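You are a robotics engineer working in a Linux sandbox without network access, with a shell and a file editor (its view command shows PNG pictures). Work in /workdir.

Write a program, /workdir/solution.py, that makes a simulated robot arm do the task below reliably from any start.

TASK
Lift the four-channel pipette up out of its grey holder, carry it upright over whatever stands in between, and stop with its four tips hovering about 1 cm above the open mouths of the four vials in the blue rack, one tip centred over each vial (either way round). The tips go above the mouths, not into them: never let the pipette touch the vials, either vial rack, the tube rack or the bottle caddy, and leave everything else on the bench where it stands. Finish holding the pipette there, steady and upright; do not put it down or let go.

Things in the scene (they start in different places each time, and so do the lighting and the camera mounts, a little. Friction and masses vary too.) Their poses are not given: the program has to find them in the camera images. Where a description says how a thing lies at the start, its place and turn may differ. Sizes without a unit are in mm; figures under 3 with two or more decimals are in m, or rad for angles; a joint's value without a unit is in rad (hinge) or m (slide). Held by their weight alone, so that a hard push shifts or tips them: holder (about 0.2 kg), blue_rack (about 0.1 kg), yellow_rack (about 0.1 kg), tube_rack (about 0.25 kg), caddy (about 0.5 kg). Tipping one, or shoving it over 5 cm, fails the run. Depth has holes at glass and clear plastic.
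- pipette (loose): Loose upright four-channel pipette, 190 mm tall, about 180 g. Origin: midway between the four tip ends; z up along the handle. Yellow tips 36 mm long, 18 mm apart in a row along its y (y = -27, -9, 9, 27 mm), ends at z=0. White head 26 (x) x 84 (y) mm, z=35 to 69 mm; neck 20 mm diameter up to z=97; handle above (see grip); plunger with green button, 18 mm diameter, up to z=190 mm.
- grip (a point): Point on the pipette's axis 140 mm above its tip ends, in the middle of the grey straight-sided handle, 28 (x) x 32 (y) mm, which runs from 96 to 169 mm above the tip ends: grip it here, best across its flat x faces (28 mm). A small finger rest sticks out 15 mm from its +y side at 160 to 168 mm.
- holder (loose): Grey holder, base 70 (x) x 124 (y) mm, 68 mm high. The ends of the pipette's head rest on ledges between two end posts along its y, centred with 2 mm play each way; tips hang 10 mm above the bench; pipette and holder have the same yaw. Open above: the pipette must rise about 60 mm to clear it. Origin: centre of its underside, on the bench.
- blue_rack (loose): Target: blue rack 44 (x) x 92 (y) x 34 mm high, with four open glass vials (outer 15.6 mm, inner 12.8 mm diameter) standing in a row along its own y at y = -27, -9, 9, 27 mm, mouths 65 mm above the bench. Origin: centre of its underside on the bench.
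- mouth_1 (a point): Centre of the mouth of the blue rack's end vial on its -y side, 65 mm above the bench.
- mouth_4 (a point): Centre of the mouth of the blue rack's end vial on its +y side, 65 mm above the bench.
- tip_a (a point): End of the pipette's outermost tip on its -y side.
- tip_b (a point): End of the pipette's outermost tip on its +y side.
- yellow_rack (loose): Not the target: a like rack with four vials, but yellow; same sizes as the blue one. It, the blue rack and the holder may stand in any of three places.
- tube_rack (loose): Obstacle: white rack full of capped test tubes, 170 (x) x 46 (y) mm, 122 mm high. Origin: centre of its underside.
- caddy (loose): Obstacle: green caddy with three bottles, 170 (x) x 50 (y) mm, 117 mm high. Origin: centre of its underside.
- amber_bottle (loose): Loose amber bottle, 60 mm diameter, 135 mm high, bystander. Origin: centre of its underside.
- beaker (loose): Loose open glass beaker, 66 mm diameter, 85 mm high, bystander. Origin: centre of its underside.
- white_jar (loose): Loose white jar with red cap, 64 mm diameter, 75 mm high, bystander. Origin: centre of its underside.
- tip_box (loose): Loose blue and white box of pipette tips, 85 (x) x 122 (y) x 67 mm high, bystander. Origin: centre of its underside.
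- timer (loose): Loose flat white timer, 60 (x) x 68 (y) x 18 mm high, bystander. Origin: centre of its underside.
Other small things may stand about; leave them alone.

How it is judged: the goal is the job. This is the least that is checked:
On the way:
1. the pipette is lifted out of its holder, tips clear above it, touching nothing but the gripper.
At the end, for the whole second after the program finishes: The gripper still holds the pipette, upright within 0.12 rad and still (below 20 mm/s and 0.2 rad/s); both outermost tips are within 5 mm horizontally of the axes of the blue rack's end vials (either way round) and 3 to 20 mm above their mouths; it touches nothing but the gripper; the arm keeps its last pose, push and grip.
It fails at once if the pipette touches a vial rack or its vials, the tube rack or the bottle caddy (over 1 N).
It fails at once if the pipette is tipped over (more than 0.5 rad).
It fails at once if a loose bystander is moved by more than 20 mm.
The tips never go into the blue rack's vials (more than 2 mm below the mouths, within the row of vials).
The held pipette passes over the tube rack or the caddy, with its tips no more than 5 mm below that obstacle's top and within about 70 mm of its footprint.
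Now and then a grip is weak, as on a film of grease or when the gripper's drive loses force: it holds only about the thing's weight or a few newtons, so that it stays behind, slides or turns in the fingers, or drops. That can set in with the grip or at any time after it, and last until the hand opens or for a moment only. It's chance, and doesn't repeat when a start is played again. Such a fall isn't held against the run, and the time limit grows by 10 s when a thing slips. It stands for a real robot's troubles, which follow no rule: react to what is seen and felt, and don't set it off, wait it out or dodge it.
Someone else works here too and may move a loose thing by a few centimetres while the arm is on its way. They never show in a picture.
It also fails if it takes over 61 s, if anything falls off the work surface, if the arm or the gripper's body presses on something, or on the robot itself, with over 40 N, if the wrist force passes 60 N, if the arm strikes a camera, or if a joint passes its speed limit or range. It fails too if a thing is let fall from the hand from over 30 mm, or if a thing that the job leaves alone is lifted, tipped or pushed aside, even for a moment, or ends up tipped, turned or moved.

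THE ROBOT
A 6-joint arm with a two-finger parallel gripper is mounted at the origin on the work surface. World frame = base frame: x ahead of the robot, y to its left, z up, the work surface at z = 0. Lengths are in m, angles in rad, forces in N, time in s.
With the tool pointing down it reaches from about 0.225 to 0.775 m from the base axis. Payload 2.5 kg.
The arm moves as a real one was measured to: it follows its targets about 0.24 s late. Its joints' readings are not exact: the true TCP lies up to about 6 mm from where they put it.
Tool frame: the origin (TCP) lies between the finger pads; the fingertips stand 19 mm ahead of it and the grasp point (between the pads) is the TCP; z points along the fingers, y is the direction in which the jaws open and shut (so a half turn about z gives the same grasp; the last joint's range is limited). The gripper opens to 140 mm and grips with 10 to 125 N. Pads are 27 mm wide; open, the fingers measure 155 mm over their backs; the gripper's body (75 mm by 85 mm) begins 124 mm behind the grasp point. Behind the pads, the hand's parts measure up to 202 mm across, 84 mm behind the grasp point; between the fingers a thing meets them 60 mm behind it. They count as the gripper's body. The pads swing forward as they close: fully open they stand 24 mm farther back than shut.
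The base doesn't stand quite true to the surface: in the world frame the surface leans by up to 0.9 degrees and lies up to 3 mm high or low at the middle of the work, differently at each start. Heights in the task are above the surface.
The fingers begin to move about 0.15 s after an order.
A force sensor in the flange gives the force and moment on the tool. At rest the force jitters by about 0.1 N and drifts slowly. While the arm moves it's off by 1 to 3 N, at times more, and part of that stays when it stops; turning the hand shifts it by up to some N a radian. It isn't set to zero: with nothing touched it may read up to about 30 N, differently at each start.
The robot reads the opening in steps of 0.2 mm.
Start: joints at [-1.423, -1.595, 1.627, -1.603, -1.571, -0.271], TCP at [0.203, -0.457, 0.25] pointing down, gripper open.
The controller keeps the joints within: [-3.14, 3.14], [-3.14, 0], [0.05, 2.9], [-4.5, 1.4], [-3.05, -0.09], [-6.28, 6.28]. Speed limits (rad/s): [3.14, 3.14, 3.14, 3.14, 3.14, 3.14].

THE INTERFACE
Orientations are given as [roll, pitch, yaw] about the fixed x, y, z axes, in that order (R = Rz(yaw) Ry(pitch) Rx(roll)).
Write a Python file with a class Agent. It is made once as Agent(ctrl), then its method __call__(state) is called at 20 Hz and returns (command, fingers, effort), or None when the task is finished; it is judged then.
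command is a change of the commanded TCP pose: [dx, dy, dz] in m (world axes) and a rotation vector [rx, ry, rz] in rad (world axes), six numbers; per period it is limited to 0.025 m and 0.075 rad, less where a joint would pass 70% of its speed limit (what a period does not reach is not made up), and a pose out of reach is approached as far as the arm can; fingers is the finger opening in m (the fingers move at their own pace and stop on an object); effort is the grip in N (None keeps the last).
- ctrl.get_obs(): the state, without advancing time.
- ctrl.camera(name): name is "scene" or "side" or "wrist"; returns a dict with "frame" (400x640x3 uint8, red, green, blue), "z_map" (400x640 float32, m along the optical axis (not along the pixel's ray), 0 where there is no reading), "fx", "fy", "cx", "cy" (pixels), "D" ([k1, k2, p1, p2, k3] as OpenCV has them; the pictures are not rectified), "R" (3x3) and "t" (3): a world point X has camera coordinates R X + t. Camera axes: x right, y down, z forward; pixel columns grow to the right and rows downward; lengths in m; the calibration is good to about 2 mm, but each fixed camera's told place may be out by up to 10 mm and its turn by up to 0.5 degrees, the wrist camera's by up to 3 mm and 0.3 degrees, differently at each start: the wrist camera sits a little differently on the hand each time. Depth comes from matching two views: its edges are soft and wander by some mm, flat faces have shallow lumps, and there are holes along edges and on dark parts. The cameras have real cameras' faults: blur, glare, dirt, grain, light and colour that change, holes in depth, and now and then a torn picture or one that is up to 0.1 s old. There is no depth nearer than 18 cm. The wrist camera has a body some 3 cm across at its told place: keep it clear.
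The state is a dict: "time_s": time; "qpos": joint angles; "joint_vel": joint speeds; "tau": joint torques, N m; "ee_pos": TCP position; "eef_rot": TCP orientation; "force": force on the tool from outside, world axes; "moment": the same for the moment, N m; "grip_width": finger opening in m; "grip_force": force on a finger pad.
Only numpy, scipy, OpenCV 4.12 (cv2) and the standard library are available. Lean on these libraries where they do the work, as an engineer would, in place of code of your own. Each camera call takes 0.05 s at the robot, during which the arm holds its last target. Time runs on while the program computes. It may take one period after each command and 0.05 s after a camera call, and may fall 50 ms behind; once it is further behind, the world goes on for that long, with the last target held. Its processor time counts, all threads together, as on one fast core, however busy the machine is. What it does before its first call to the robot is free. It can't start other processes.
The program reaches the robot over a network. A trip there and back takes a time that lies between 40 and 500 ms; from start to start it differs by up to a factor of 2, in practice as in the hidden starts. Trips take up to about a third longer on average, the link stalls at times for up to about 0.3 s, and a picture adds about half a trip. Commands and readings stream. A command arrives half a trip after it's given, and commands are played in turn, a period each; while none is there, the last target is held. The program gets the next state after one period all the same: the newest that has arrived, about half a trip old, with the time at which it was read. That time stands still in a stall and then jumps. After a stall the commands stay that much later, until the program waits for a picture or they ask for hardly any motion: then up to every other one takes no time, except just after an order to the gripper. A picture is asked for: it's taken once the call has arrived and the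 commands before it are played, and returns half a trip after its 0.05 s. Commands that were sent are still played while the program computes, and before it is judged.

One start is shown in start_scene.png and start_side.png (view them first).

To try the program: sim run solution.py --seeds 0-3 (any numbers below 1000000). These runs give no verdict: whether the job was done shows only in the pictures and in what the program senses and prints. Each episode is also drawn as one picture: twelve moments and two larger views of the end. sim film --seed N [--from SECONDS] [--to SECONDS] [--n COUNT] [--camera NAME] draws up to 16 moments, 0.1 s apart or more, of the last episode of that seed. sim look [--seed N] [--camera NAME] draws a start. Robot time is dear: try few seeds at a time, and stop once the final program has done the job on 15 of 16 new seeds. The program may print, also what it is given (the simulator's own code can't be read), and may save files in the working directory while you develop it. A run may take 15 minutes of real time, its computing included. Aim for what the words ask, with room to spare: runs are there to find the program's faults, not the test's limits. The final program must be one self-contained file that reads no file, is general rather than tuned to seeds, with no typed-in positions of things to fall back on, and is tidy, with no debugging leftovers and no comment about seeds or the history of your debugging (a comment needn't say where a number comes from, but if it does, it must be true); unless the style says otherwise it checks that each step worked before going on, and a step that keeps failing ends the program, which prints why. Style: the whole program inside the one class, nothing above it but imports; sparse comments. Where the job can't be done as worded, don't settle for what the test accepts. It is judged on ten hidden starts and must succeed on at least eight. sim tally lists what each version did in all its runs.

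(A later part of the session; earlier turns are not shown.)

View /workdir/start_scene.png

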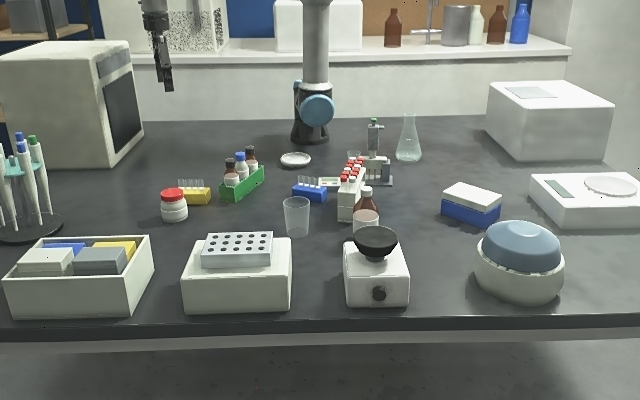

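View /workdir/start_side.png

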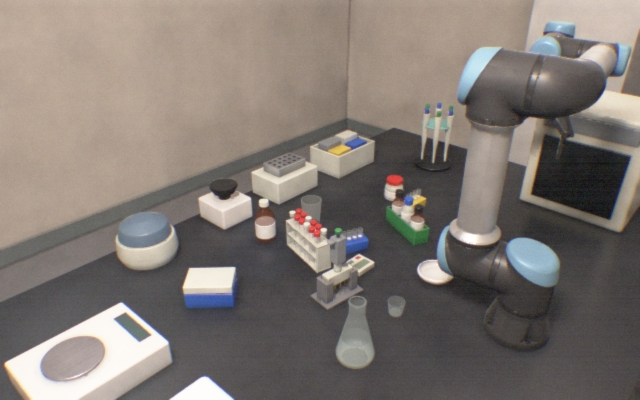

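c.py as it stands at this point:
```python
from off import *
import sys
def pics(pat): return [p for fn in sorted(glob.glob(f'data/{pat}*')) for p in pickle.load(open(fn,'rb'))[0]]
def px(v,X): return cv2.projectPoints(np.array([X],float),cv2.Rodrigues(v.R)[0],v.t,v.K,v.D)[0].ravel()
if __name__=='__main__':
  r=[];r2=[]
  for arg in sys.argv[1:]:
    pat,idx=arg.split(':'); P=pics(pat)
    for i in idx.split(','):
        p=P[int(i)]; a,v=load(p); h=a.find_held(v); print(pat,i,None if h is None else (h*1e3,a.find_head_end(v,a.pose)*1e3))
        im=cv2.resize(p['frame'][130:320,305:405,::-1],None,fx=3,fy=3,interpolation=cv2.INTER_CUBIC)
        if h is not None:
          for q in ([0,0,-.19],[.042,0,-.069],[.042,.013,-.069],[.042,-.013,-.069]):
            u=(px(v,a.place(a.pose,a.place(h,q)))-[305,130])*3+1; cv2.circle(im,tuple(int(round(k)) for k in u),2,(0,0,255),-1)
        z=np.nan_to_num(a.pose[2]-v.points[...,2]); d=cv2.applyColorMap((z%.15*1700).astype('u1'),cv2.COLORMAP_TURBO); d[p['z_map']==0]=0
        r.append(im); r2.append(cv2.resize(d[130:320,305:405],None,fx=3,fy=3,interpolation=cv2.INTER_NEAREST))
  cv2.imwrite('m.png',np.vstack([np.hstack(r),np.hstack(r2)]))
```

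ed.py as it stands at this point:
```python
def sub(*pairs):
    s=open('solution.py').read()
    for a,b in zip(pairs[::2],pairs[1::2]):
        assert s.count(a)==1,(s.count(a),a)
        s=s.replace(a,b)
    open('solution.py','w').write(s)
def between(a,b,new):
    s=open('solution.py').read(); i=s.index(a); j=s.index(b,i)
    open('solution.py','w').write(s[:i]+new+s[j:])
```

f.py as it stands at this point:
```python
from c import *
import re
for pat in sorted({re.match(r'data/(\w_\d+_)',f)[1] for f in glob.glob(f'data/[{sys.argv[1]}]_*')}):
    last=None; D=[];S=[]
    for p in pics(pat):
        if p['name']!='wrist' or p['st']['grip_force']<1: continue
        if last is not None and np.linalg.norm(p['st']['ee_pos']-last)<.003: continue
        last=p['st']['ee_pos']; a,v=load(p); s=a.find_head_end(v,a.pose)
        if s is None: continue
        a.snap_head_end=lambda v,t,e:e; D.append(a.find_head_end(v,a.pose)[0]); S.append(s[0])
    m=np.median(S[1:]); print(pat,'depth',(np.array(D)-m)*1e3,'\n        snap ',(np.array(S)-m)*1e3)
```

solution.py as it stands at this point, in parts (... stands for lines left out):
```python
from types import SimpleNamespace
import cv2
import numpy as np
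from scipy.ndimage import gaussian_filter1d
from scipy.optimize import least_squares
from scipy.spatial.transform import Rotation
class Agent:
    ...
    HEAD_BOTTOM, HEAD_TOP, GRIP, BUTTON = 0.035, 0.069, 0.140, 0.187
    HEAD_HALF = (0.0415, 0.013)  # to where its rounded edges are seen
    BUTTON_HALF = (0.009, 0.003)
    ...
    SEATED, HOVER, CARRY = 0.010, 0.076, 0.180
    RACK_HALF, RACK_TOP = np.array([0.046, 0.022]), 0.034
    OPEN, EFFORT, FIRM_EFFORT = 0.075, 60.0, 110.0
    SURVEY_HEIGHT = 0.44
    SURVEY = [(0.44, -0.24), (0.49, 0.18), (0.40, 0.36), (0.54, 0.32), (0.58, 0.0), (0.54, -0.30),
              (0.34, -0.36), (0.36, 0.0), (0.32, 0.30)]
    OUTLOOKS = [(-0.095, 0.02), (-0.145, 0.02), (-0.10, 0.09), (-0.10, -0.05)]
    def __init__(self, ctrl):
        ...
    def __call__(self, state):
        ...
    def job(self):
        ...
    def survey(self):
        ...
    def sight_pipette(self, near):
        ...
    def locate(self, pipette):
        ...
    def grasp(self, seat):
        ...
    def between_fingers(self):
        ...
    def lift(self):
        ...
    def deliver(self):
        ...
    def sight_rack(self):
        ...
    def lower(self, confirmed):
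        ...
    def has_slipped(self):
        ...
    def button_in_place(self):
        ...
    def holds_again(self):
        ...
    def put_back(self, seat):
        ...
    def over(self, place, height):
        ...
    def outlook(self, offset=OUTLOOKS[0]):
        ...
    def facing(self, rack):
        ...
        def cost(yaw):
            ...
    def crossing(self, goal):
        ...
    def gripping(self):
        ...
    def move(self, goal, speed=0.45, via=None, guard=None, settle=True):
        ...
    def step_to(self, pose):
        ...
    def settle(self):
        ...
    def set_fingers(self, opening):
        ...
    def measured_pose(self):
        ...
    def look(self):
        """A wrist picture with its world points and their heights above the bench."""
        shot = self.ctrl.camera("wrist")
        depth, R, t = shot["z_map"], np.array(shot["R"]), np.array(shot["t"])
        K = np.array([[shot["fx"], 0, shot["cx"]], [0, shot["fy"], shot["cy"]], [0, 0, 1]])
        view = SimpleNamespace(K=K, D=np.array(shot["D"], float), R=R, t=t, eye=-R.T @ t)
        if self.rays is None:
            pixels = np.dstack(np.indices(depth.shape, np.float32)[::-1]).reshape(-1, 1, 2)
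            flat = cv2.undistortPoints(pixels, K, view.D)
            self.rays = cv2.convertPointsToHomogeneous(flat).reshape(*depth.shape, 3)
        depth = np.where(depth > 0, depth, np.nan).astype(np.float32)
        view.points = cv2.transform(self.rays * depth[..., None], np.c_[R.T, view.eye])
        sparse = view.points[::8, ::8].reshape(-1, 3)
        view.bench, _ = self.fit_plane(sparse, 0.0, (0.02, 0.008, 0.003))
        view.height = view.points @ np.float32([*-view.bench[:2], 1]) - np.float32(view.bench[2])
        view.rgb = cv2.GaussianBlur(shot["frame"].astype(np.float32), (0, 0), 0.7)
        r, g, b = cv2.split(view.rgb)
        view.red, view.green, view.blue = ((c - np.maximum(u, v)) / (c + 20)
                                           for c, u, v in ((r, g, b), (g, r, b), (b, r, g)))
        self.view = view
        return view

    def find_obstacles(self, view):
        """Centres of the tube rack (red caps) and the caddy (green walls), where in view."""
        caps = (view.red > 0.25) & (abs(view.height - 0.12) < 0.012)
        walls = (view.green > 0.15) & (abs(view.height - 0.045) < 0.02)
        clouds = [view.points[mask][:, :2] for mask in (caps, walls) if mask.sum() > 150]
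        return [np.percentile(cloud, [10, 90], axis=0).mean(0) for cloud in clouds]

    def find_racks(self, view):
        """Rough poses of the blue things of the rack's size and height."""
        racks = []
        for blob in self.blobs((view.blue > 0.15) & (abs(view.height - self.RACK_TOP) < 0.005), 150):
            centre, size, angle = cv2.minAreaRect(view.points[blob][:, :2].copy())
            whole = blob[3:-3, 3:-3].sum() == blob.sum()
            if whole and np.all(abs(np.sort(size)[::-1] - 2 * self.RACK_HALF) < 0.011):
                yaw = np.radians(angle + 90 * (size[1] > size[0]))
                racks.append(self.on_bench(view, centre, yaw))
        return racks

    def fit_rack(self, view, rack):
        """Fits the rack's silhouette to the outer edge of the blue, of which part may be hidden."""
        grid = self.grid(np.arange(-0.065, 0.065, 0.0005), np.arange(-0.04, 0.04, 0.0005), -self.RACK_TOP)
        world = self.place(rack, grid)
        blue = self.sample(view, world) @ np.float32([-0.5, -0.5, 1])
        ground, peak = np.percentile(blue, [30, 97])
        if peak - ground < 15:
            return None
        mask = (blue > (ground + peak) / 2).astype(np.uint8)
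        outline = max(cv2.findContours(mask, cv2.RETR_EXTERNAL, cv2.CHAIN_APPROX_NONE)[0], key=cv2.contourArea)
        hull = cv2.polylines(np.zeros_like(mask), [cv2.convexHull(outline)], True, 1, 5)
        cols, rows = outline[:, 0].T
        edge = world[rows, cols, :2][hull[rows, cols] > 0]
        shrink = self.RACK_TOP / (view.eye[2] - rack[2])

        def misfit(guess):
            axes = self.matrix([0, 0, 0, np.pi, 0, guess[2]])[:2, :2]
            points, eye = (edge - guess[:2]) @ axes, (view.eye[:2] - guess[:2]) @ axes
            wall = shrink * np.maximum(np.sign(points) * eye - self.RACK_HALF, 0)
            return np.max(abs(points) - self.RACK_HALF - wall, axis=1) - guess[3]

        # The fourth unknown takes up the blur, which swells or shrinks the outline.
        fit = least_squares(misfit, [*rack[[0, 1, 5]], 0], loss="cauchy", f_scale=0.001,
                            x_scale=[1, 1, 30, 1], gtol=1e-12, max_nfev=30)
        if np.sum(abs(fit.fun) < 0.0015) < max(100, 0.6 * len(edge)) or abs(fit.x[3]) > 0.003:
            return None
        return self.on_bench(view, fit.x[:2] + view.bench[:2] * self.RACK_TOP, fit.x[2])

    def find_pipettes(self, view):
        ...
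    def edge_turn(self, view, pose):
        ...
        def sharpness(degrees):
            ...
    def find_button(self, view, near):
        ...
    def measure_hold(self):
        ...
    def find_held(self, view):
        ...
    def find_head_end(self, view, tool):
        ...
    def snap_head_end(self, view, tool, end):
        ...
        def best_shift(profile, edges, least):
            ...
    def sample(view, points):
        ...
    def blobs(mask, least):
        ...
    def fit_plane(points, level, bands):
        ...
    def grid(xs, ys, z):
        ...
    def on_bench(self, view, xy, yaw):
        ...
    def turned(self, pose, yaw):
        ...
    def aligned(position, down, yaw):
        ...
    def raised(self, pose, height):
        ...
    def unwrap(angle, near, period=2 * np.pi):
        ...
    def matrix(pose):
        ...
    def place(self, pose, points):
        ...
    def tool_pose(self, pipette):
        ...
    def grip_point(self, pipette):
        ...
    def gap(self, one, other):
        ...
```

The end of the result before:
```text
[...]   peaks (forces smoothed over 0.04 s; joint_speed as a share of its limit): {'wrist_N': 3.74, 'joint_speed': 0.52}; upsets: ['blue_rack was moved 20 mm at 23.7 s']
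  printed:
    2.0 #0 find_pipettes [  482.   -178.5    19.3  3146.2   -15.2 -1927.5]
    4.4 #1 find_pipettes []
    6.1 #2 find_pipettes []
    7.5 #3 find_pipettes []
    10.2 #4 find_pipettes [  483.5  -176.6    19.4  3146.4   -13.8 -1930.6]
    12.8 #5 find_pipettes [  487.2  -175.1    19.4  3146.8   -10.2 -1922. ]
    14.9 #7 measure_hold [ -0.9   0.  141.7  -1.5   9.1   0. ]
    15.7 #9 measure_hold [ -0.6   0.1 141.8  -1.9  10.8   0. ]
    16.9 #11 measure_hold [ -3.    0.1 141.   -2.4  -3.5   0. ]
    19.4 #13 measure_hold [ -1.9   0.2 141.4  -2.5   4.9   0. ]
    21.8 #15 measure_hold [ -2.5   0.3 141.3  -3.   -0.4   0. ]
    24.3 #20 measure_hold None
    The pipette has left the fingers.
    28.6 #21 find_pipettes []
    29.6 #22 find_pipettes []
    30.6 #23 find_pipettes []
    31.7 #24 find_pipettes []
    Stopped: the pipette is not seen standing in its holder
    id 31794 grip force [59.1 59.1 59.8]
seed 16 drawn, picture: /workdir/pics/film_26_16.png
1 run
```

```bash
cd /workdir; python3 - <<'E'
import pickle,numpy as np
np.set_printoptions(precision=1,suppress=True,linewidth=170)
P,log,calls=pickle.load(open('data/i_6775_0.pk','rb'))
l=None
for s in log:
    k=round(s['grip_force']/3)
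    if k!=l: print(s['time_s'],round(s['grip_force'],1),s['grip_width'],s['ee_pos']*1e3)
    l=k
from c import *
cv2.imwrite('m.png',np.vstack([np.hstack([p['frame'][...,::-1] for p in pics('i_31794')[k:k+2]]) for k in (0,2)]))
E
sed -n 1,250p solution.py
```

View /workdir/m.png

```text
0.0 0.0 0.140008 [ 203.3 -456.8  250.2]
11.6417 59.6 0.02666 [465.4 371.4 158.9]
12.125 13.5 0.027692 [465.3 371.4 158.7]
12.2833 13.3 0.027692 [465.2 371.3 158.7]
12.525 101.1 0.025112000000000002 [465.1 371.2 163.4]
12.5833 110.8 0.02494 [465.2 371.2 165.4]
14.6083 0.0 0.032852 [465.9 371.3 164.4]
16.5 59.1 0.02666 [465.4 371.4 158.8]
18.7167 0.0 0.030444000000000002 [464.8 370.8 184.1]
30.3167 59.3 0.02666 [465.  370.6 158.9]
from types import SimpleNamespace

import cv2
import numpy as np
from scipy.ndimage import gaussian_filter1d
from scipy.optimize import least_squares
from scipy.spatial.transform import Rotation


class Agent:
    """Carries the pipette from its holder to above the blue rack, guided by the wrist camera.

    Poses are [x, y, z, roll, pitch, yaw] with the yaw unwrapped. The pipette's frame is laid
    out like the tool's: origin between the tip ends, z down, x along the row of tips.
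    """

    # Pipette, from its tip ends up.
    HEAD_BOTTOM, HEAD_TOP, GRIP, BUTTON = 0.035, 0.069, 0.140, 0.187
    HEAD_HALF = (0.0415, 0.013)  # to where its rounded edges are seen
    BUTTON_HALF = (0.009, 0.003)
    # Heights of the tip ends above the bench.
    SEATED, HOVER, CARRY = 0.010, 0.076, 0.180
    RACK_HALF, RACK_TOP = np.array([0.046, 0.022]), 0.034
    OPEN, EFFORT, FIRM_EFFORT = 0.075, 60.0, 110.0
    SURVEY_HEIGHT = 0.44
    SURVEY = [(0.44, -0.24), (0.49, 0.18), (0.40, 0.36), (0.54, 0.32), (0.58, 0.0), (0.54, -0.30),
              (0.34, -0.36), (0.36, 0.0), (0.32, 0.30)]
    OUTLOOKS = [(-0.095, 0.02), (-0.145, 0.02), (-0.10, 0.09), (-0.10, -0.05)]

    def __init__(self, ctrl):
        self.ctrl = ctrl
        self.state = ctrl.get_obs()
        self.pose = np.r_[self.state["ee_pos"], self.state["eef_rot"]]
        self.pose[3] %= 2 * np.pi
        self.fingers, self.effort = 0.14, self.EFFORT
        self.hold = None  # the pipette's pose in the tool frame
        self.rack = self.obstacles = self.mount_error = self.view = self.rays = None
        self.steps = self.job()

    def __call__(self, state):
        self.state = state
        if self.hold is not None and self.fingers == 0 and state["grip_force"] < 0.75 * self.EFFORT:
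            self.effort = self.FIRM_EFFORT
        try:
            return next(self.steps), self.fingers, self.effort
        except StopIteration:
            return None
        except RuntimeError as why:
            print(f"Stopped: {why}")
            return None

    # The job

    def job(self):
        seat, self.rack, self.obstacles = yield from self.survey()
        for _ in range(4):
            seat = yield from self.grasp(seat)
            if (yield from self.lift()) and (yield from self.deliver()):
                print("Done: the tips hover over the blue rack's vials.")
                return
            yield from self.put_back(seat)
        raise RuntimeError("the pipette keeps slipping in the fingers")

    def survey(self):
        pipettes, racks, obstacles = [], [], []
        for x, y in self.SURVEY:
            yield from self.move([x, y, self.SURVEY_HEIGHT, np.pi, 0, 0])
            view = self.look()
            obstacles += self.find_obstacles(view)
            pipettes += self.find_pipettes(view)
            racks += self.find_racks(view)
            if pipettes and racks and obstacles:
                return pipettes[-1], racks[-1], obstacles
        raise RuntimeError("the pipette, the blue rack or what stands between was not found")

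    def sight_pipette(self, near):
        for _ in range(4):
            for seen in self.find_pipettes(self.look()):
                if np.linalg.norm(seen[:2] - near[:2]) < 0.12:
                    return np.r_[seen[:5], self.unwrap(seen[5], near[5])]
            yield from self.move(self.raised(self.pose, 0.015))
        raise RuntimeError("the pipette is not seen standing in its holder")

    def locate(self, pipette):
        """Two views a quarter turn apart give the pipette's pose and the camera's mounting error."""
        pipette = np.r_[pipette[:5], self.unwrap(pipette[5], np.clip(self.pose[5], -1, 1))]
        for _ in range(4):
            above = self.raised(pipette, self.GRIP + 0.09)
            aside = self.turned(above, above[5] - np.copysign(np.pi / 2, above[5]))
            yield from self.move(aside)
            first = yield from self.sight_pipette(pipette)
            if np.linalg.norm(first[:2] - pipette[:2]) > 0.015:
                pipette = first
                continue
            above = self.turned(above, first[5])
            yield from self.move(above)
            pipette = yield from self.sight_pipette(first)
            shift = self.grip_point(pipette) - self.grip_point(first)
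            error = np.linalg.solve((self.matrix(above) - self.matrix(aside))[:2, :2], shift[:2])
            if np.linalg.norm(error) < 0.008 and abs(pipette[5] - first[5]) < 0.06:
                self.mount_error = error
                return self.turned(pipette, first[5])
        raise RuntimeError("the views of the pipette do not agree")

    def grasp(self, seat):
        """Grips the handle. Returns the pipette's pose in the holder."""
        self.fingers, self.effort = self.OPEN, self.EFFORT
        for _ in range(4):
            just_put_back, self.hold = self.hold is not None, None
            if not just_put_back:
                seat = yield from self.locate(seat)
            grip = np.r_[self.place(seat, [*-self.mount_error, -self.GRIP]), seat[3:]]
            if not just_put_back:
                yield from self.move(self.raised(grip, 0.08), settle=False)
            if (yield from self.move(grip, 0.12, guard=8.0)) and self.between_fingers():
                yield from self.set_fingers(0.0)
                self.hold = self.measure_hold() if self.gripping() else None
                if self.hold is not None:
                    return seat
                yield from self.set_fingers(self.OPEN)
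            yield from self.move(self.raised(grip, 0.09), 0.2)
        raise RuntimeError("the handle could not be gripped")

    def between_fingers(self):
        hold = self.measure_hold()
        return hold is not None and np.linalg.norm(self.grip_point(hold)[:2] - self.mount_error) < 0.004

    def lift(self):
        """Tries the grip within the holder, then lifts clear. Returns False if it is unsound."""
        seated = self.pose.copy()
        yield from self.move(self.raised(seated, 0.012), 0.05)
        if self.has_slipped():
            return False
        if self.state["grip_force"] < 0.7 * self.effort:
            print("The grip is weak.")
            return False
        yield from self.move(self.raised(seated, self.CARRY - self.SEATED), 0.15)
        return not self.has_slipped()

    def deliver(self):
        """Brings the tips over the vials. Returns False if the pipette needs a fresh grip."""
        self.rack = self.facing(self.rack)
        yield from self.move(self.outlook(), 0.3, via=self.crossing(self.outlook()))
        for attempt in range(5):
            if self.has_slipped() and not (yield from self.holds_again()):
                return False
            before = self.rack
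            yield from self.sight_rack()
            if (yield from self.lower(confirmed=attempt > 0 and self.gap(before, self.rack) < 0.003)):
                return True
            if self.hold is None:
                return False
            yield from self.move(self.over(self.rack, self.CARRY), 0.15, settle=False)
            yield from self.move(self.outlook(), 0.2)
        raise RuntimeError("the tips would not stay over the vials")

    def sight_rack(self):
        """Measures the rack from above, following it if it has moved and trying other viewpoints."""
        offsets = list(self.OUTLOOKS)
        for _ in range(7):
            fits = [self.fit_rack(self.view, seen) for seen in self.find_racks(self.view)]
            fits = [fit for fit in fits if fit is not None]
            if fits:
                self.rack = self.facing(min(fits, key=lambda fit: np.linalg.norm(fit[:2] - self.rack[:2])))
                if self.gap(self.outlook(offsets[0]), self.pose) < 0.015:
                    return
            else:
                offsets.append(offsets.pop(0))
            yield from self.move(self.outlook(offsets[0]), 0.2)
            self.look()
        raise RuntimeError("the blue rack could not be measured from above")

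    def lower(self, confirmed):
        """Descends in two checked stages. Returns False if the rack or the pipette has shifted.

        The pipette hides most of the rack here, so once two full views have confirmed the
        rack's pose, only a clear move overrules them.
        """
        yield from self.move(self.over(self.rack, self.CARRY), 0.2, settle=False)
        for height, speed in ((self.HOVER + 0.04, 0.12), (self.HOVER, 0.08)):
            arrived = yield from self.move(self.over(self.rack, height), speed, guard=8.0)
            if self.has_slipped() or not arrived:
                return False
            seen = self.fit_rack(self.view, self.rack)
            if seen is not None and self.gap(seen, self.rack) < 0.0035:
                self.rack = (self.rack + seen) / 2
            elif not confirmed or (seen is not None and self.gap(seen, self.rack) > 0.007):
                return False
        return self.gap(self.over(self.rack, self.HOVER), self.measured_pose()) < 0.003

    def has_slipped(self):
        """Looks at the pipette in the fingers and brings `hold` up to date."""
        before, now = self.hold, self.measure_hold()
        if self.ctrl.get_obs()["grip_width"] < 0.005:
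            now = None
        elif now is None:
            if self.button_in_place():
                return False
            raise RuntimeError("the fingers hold something, but the pipette cannot be made out")
        if now is not None:
            slide = np.linalg.norm(self.grip_point(now) - self.grip_point(before))
            if slide < 0.0025 and self.gap(before, now) < 0.006:
                self.hold = (before + 2 * now) / 3
                return False
        print("The pipette has slipped." if now is not None else "The pipette has left the fingers.")
        self.hold, self.effort = now, self.FIRM_EFFORT
        return True

    def button_in_place(self):
        expected = self.place(self.pose, self.place(self.hold, [0, 0, -self.BUTTON]))
        seen = self.find_button(self.view, np.r_[expected, self.pose[3:]])
        return seen is not None and np.linalg.norm(seen - expected) < 0.0015

    def holds_again(self):
        if self.hold is None:
            return False
        for _ in range(16):
            yield np.zeros(6)
        return not self.has_slipped() and self.gripping()

    def put_back(self, seat):
        """Stands the pipette in its holder and opens the hand, ready for a fresh grip."""
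        if np.linalg.norm(self.pose[:2] - seat[:2]) > 0.05:
            hang = self.GRIP if self.hold is None else self.hold[2]
            rise = seat[2] - self.SEATED + self.CARRY + hang - self.pose[2]
            yield from self.move(self.raised(self.pose, rise), 0.15, settle=False)
            if self.hold is not None:
                yield from self.move(self.over(seat, self.CARRY - self.SEATED), 0.3)
                self.has_slipped()
        for height in (0.075, 0.0):
            if self.hold is not None and self.over(seat, height)[2] < self.pose[2]:
                yield from self.move(self.over(seat, height), 0.12 if height else 0.08, guard=6.0)
                self.has_slipped()
        if self.hold is not None and self.pose[2] - self.over(seat, 0.0)[2] > 0.005:
            raise RuntimeError("the pipette slips and will not go back into its holder")
        yield from self.set_fingers(self.OPEN)
        if self.hold is None:
            yield from self.move(self.raised(self.pose, max(0.0, seat[2] + 0.25 - self.pose[2])), 0.2)

    def over(self, place, height):
        """The tool pose that holds the tips the given height above a place."""
        return self.tool_pose(self.raised(place, height))

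    def outlook(self, offset=OUTLOOKS[0]):
        """The tool pose from which the camera sees the whole rack past the pipette's head."""
        return self.tool_pose(np.r_[self.place(self.rack, [*offset, -self.CARRY]), self.rack[3:]])

    def facing(self, rack):
        """The rack's pose the way round that takes least turning and stays well within reach."""
        def cost(yaw):
```

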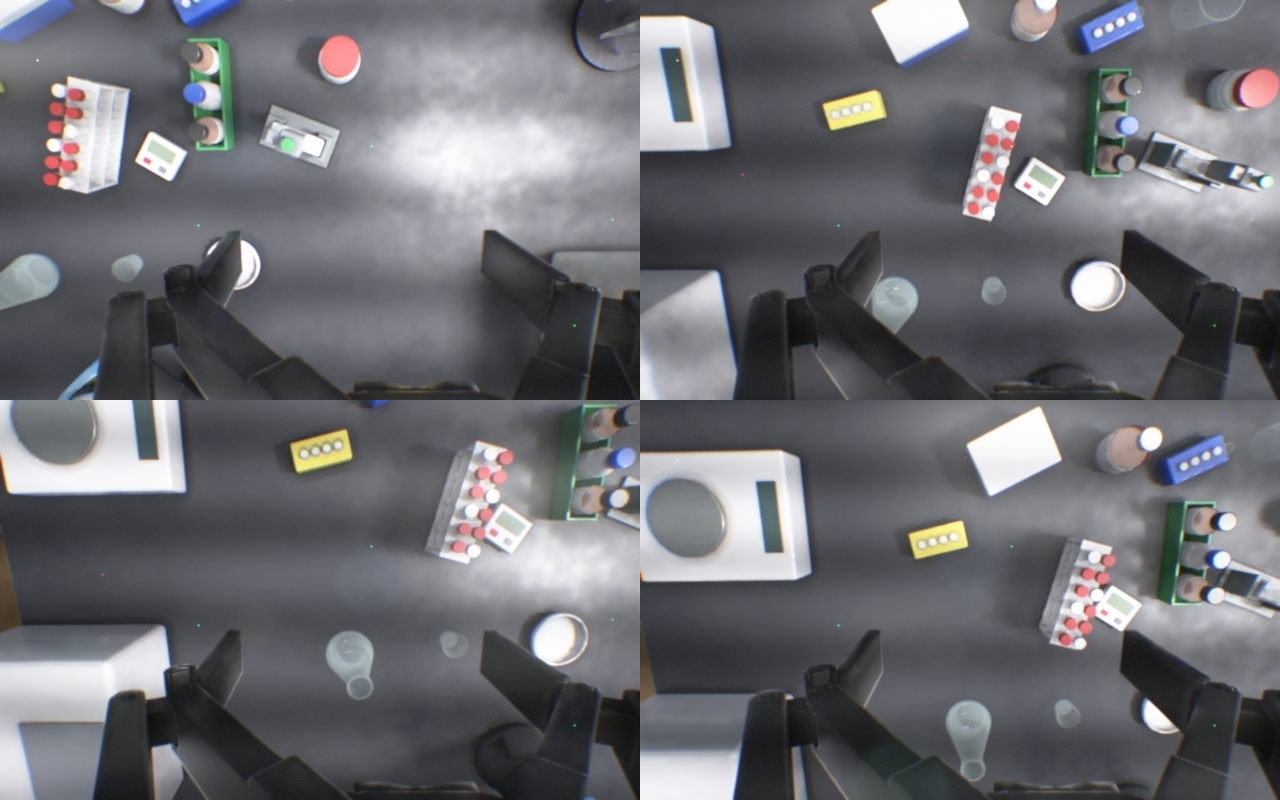

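```bash
cd /workdir; cat > h.py <<'E'
from c import *
import re
for pat in sorted({re.match(r'data/(\w_\d+_)',f)[1] for f in glob.glob('data/[abi]_*')}):
    o=[];last=None
    for i,p in enumerate(pics(pat)[:-3]):
        if last is not None and np.linalg.norm(p['st']['qpos']-last)<.01: continue
        last=p['st']['qpos']; a,v=load(p)
        o+=[f'{i}:{r[0]*1e3:.0f},{r[1]*1e3:.0f},{r[5]%np.pi:.2f}' for r in a.find_racks(v)]
    print(pat,*o)
E
python3 h.py; python3 - <<'E'
from ed import *
between('    def find_racks','    def fit_rack','''    def find_racks(self, view):
        """Rough poses of the blue things of the rack's size and height that are wholly in view."""
        racks = []
        level = abs(view.height - self.RACK_TOP) < 0.005
        for blob in self.blobs((view.blue > 0.15) & ~(abs(view.height - 0.025) > 0.02), 300):
            top = view.points[blob & level][:, :2].copy()
            if len(top) < 120 or blob[3:-3, 3:-3].sum() < blob.sum():
                continue
            centre, size, angle = cv2.minAreaRect(top)
            if np.any(abs(np.sort(size)[::-1] - 2 * self.RACK_HALF) > 0.011):
                continue
            middle = np.hypot(view.points[..., 0] - centre[0], view.points[..., 1] - centre[1]) < 0.03
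            if middle.any() and np.median(view.height[middle]) < self.RACK_TOP + 0.015:
                racks.append(self.on_bench(view, centre, np.radians(angle + 90 * (size[1] > size[0]))))
        return racks

''')
E
echo; python3 h.py
```

```text
a_14554_ 12:695,40,1.98 14:694,40,1.97
a_20304_ 0:503,59,1.97 1:505,57,1.99 11:513,62,2.00
a_21609_ 1:590,324,1.38 12:593,322,1.37
a_24471_ 13:690,68,2.08 15:691,70,2.08
a_3021_ 0:519,-185,1.45 1:524,-182,1.46 12:524,-182,1.43
a_39452_ 0:476,-383,1.12 13:480,-376,1.14
b_10934_ 0:476,-6,1.91 11:485,-2,1.93
b_12126_ 0:631,-96,1.20 1:639,-91,1.21 13:635,-92,1.23 17:608,-74,1.25 19:608,-73,1.22
b_19080_ 1:405,344,2.00 12:407,349,2.01
b_27133_ 0:559,-386,1.19 14:567,-385,1.20
b_2741_ 0:616,225,2.72 1:587,16,1.08 2:589,19,1.07 13:586,8,1.09 15:552,-8,1.10 17:555,-7,1.11 19:554,-7,1.10
b_38403_ 1:407,325,1.11 12:406,330,1.11
b_55852_ 0:462,-285,2.19 1:470,-281,2.19 12:464,-282,2.15 16:442,-265,2.16 18:443,-267,2.16
b_65204_ 1:566,-71,1.24 13:567,-68,1.24 17:588,-52,1.26 19:587,-52,1.24
i_31794_ 3:705,-29,1.97 14:704,-31,2.01 16:722,-35,2.01
i_6775_ 0:440,-248,1.44 1:448,-242,1.40 33:448,-250,1.41

a_14554_ 12:695,40,1.98 14:694,40,1.97
a_20304_ 0:503,59,1.97 1:505,57,1.99 11:513,62,2.00
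a_21609_ 1:590,324,1.38 12:593,322,1.37
a_24471_ 13:690,68,2.08 15:691,70,2.08
a_3021_ 0:519,-185,1.45 1:524,-182,1.46 12:524,-182,1.43
a_39452_ 0:476,-383,1.12 13:480,-376,1.14
b_10934_ 0:476,-6,1.91 11:485,-2,1.93
b_12126_ 0:631,-96,1.20 1:639,-91,1.21 13:635,-92,1.23 15:588,-83,1.82 17:608,-74,1.25 19:608,-73,1.22
b_19080_ 1:405,344,2.00 12:407,349,2.01
b_27133_ 0:559,-386,1.19 14:567,-385,1.20
b_2741_ 0:616,225,2.72 1:587,16,1.08 2:589,19,1.07 13:586,8,1.09 17:555,-7,1.11 19:554,-7,1.10
b_38403_ 1:406,325,1.08 12:406,330,1.11
b_55852_ 0:462,-285,2.19 1:470,-281,2.19 12:464,-282,2.15 16:441,-266,2.16 18:443,-267,2.16
b_65204_ 1:566,-71,1.24 13:567,-68,1.24 17:588,-52,1.26 19:587,-52,1.24
i_31794_ 3:705,-29,1.97 14:704,-31,2.01 16:722,-35,2.01
i_6775_ 0:440,-248,1.44 1:448,-242,1.40 33:448,-250,1.41
```

```bash
cd /workdir; cat > k.py <<'E'
from c import *
R=[]
for pat,i in (('b_2741_',0),('i_31794_',1)):
    p=pics(pat)[i]; a,v=load(p); level=abs(v.height-.034)<.005
    im=p['frame'][...,::-1].copy(); d=cv2.applyColorMap(np.clip(np.nan_to_num(v.height)*3000,0,255).astype('u1'),cv2.COLORMAP_TURBO); d[p['z_map']==0]=0
    for b in a.blobs((v.blue>.15)&~(abs(v.height-.025)>.02),300):
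        t=v.points[b&level]
        if len(t): print(b.sum(),len(t),cv2.minAreaRect(t[:,:2].copy()),np.std(t[:,2]),np.histogram(v.height[b],np.arange(0,.05,.005))[0]); d[b&level]=255
    R.append(np.hstack([im,d])[:160])
cv2.imwrite('m.png',cv2.resize(np.vstack(R),None,fx=1.55,fy=1.55))
E
python3 k.py
```

View /workdir/m.png

```text
867 224 ((0.6161186099052429, 0.22467561066150665), (0.038616716861724854, 0.08680181205272675), 66.0994644165039) 0.0028545512 [  0  64 108 117 125 116 114 124  94]
333 78 ((0.5903210043907166, -0.0031506232917308807), (0.09137281775474548, 0.03357900679111481), 35.92985916137695) 0.0017232246 [ 0 56 47 44 57 63 58  5  0]
1862 1056 ((0.703001081943512, -0.030602093786001205), (0.04440265893936157, 0.0928272232413292), 27.270254135131836) 0.0015587016 [  0 105  96  89 102 122 891 137   0]
442 110 ((0.6705513596534729, 0.2451048195362091), (0.005195660050958395, 0.11967500299215317), 25.325714111328125) 0.0028855994 [ 0 64 55 43 52 48 58 57 60]
```

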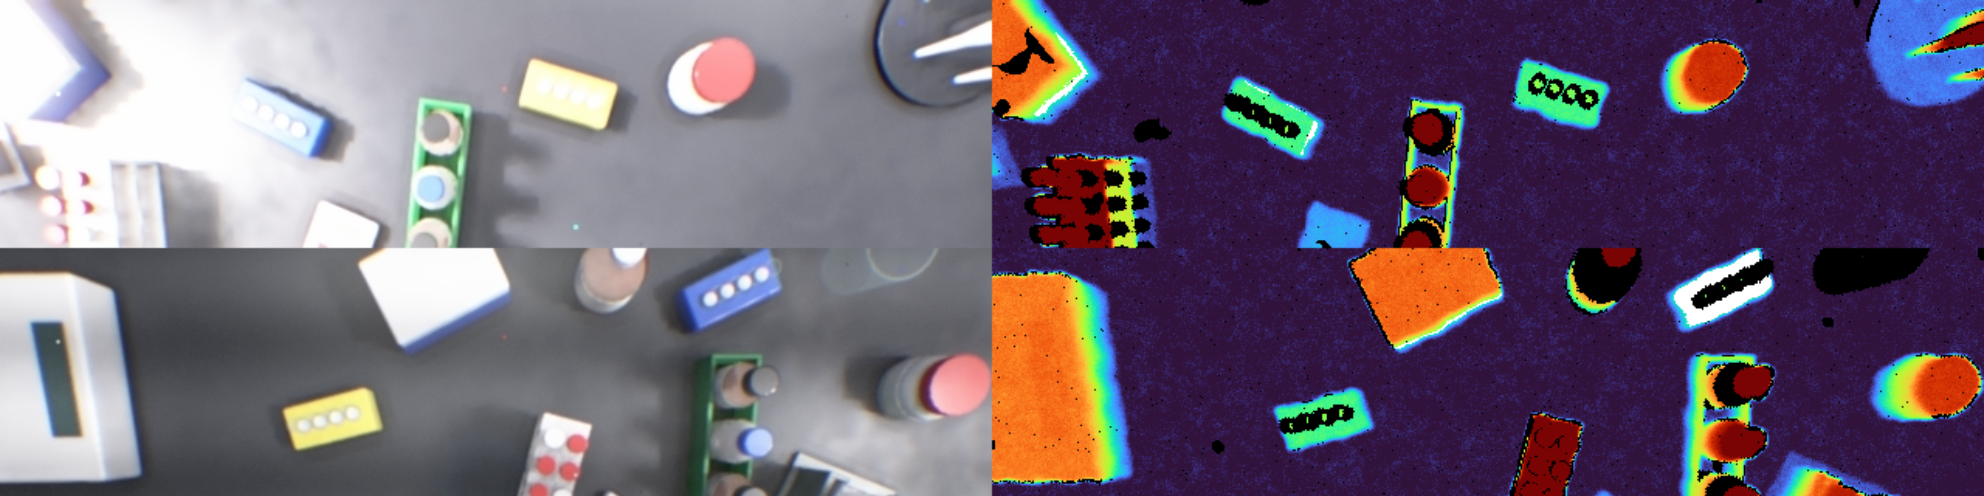

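```bash
cd /workdir; python3 - <<'E'
from ed import *
sub("self.blobs((view.blue > 0.15) & ~(abs(view.height - 0.025) > 0.02), 300)","self.blobs((view.blue > 0.15) & level, 200)",
'''            top = view.points[blob & level][:, :2].copy()
            if len(top) < 120 or blob[3:-3, 3:-3].sum() < blob.sum():
                continue
            centre, size, angle = cv2.minAreaRect(top)
            if np.any(''','''            centre, size, angle = cv2.minAreaRect(view.points[blob][:, :2].copy())
            cut_off = blob[2:-2, 2:-2].sum() < blob.sum()
            if cut_off or np.any(''',
"if middle.any() and np.median(view.height[middle]) < self.RACK_TOP + 0.015:","if np.sum(middle & level) > 0.35 * middle.sum():",
'''        view.red, view.green, view.blue = ((c - np.maximum(u, v)) / (c + 20)
                                           for c, u, v in ((r, g, b), (g, r, b), (b, r, g)))
''','''        view.red = (r - np.maximum(g, b)) / (r + 20)
        view.green = (g - (r + b) / 2) / (g + 20)
        view.blue = (b - r) / (b + 20)
''',
"walls = (view.green > 0.15) &","walls = (view.green > 0.2) & (abs(view.blue) < 0.35) & (view.red < -0.15)\n        walls &=",
"walls &= (abs(view.height - 0.045) < 0.02)","walls &= abs(view.height - 0.052) < 0.012")
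E
python3 h.py; cat > h2.py <<'E'
from c import *
import re
for pat in sorted({re.match(r'data/(\w_\d+_)',f)[1] for f in glob.glob('data/[abi]_*')}):
    o=[];q=[]
    for i,p in enumerate(pics(pat)[:6]):
        if p['st']['ee_pos'][2]<.2: continue
        a,v=load(p)
        if p['st']['ee_pos'][2]>.4: o+=[f'{i}:{r[0]*1e3:.0f},{r[1]*1e3:.0f}' for r in a.find_obstacles(v)]
        q+=[f'{i}:{r[0]*1e3:.0f},{r[1]*1e3:.0f}' for r in a.find_pipettes(v)]
        if i==0: hh=np.histogram(v.height[(v.green>.25)&(v.red<-.15)],np.arange(0,.07,.007))[0]
    print(pat,*o,'|',*q,hh)
E
python3 h2.py
```

```text
a_14554_ 12:695,40,1.98 14:694,40,1.97
a_20304_ 0:503,59,1.97 1:504,57,1.99 11:513,62,2.00
a_21609_ 1:590,324,1.38 12:593,322,1.37
a_24471_ 13:690,68,2.08 15:691,70,2.08
a_3021_ 0:519,-185,1.45 1:524,-182,1.45 12:524,-182,1.43
a_39452_ 0:476,-383,1.12 13:480,-376,1.14
b_10934_ 0:476,-6,1.91 11:485,-2,1.93
b_12126_ 0:633,-97,1.18 1:639,-91,1.21 13:635,-92,1.23 17:608,-74,1.25 19:608,-73,1.22
b_19080_ 1:405,344,2.00 12:407,349,2.01
b_27133_ 0:559,-386,1.19 14:567,-385,1.20
b_2741_ 1:587,16,1.08 2:589,19,1.07 13:586,8,1.09 17:555,-7,1.11 19:554,-7,1.10
b_38403_ 1:407,325,1.11 12:406,330,1.11
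b_55852_ 0:462,-285,2.19 1:470,-281,2.19 12:464,-282,2.15 16:442,-265,2.16 18:443,-267,2.16
b_65204_ 0:560,-74,1.24 1:566,-71,1.24 13:567,-68,1.24 17:588,-52,1.26 19:587,-52,1.24
i_31794_ 3:705,-30,1.97 14:704,-31,2.01 16:722,-35,2.01
i_6775_ 0:440,-248,1.44 1:448,-242,1.40 33:448,-250,1.41
a_14554_ 0:610,125 0:401,-168 1:613,125 1:404,-161 | 0:498,-345 2:498,-344 3:501,-344 [ 19  33  35  21  54 123  97  12   1]
a_20304_ 0:622,220 0:444,-263 | 0:568,-188 1:568,-188 2:573,-187 [126  87  69  50  60 153 173   5   1]
a_21609_ 0:461,209 0:528,-221 1:469,214 1:539,-207 | 0:505,-343 2:504,-343 3:506,-342 [ 84  56  48  35  68 157 123   9   6]
a_24471_ 0:575,-34 1:442,52 1:580,-27 | 0:507,-234 2:507,-234 3:505,-233 [  0   4   5  12  18  51 102   2   0]
a_3021_ 0:420,192 0:456,-89 1:424,195 1:465,-64 | 1:501,379 2:501,380 3:503,383 [ 57  71  81 113 138 197 388  50   0]
a_39452_ 0:422,221 0:433,-260 1:427,226 1:445,-247 2:433,226 2:398,-226 | 2:357,379 3:356,384 4:359,389 [13 12 18 21 44 98 88  2  1]
b_10934_ 0:539,-176 | 0:508,-362 1:509,-363 2:511,-366 [ 97  87  61  50 103 155 284  32   9]
b_12126_ 0:493,38 0:624,-272 1:502,43 1:654,-251 | 1:502,382 2:504,386 3:501,388 [ 2 18 17 16 17 31 40  1  0]
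b_19080_ 0:489,141 0:600,-126 1:495,143 1:626,-117 | 0:463,-215 2:464,-215 3:462,-213 [ 29  39  30  52  66 145 242  16   0]
b_27133_ 0:522,48 0:573,-65 1:520,51 1:549,-56 2:522,54 2:552,-44 3:521,52 3:546,-41 | 3:698,60 4:695,56 5:699,62 [ 0  0  2  3 11 19 54  5  0]
b_2741_ 0:509,-158 1:462,189 1:517,-147 2:463,193 2:486,-122 | 1:540,376 2:543,379 3:541,378 4:543,374 [166  57  34  42  36  75 126   5   0]
b_38403_ 0:578,63 0:491,-228 1:583,67 1:504,-215 | 0:591,-393 2:590,-392 3:589,-391 [179  79  62  60  81 172 165   7   2]
b_55852_ 0:489,193 0:487,-101 1:489,197 1:500,-77 | 1:493,347 2:495,348 3:497,350 [ 80  71  99 122 148 233 397  56   2]
b_65204_ 0:564,-221 1:461,47 1:589,-224 | 1:600,356 2:601,357 3:604,361 [95 65 43 32 40 57 57  1  0]
i_31794_ 0:487,153 0:549,-40 1:493,159 1:556,-32 2:495,160 3:501,160 3:562,-10 | 0:482,-179 4:484,-177 5:487,-175 [105 115 132 148 184 230 364  49   0]
i_6775_ 0:386,208 0:604,-118 1:391,215 1:602,-97 | 1:463,374 2:466,377 3:471,374 [ 69  46  31  31  53  93 177  25   0]
```

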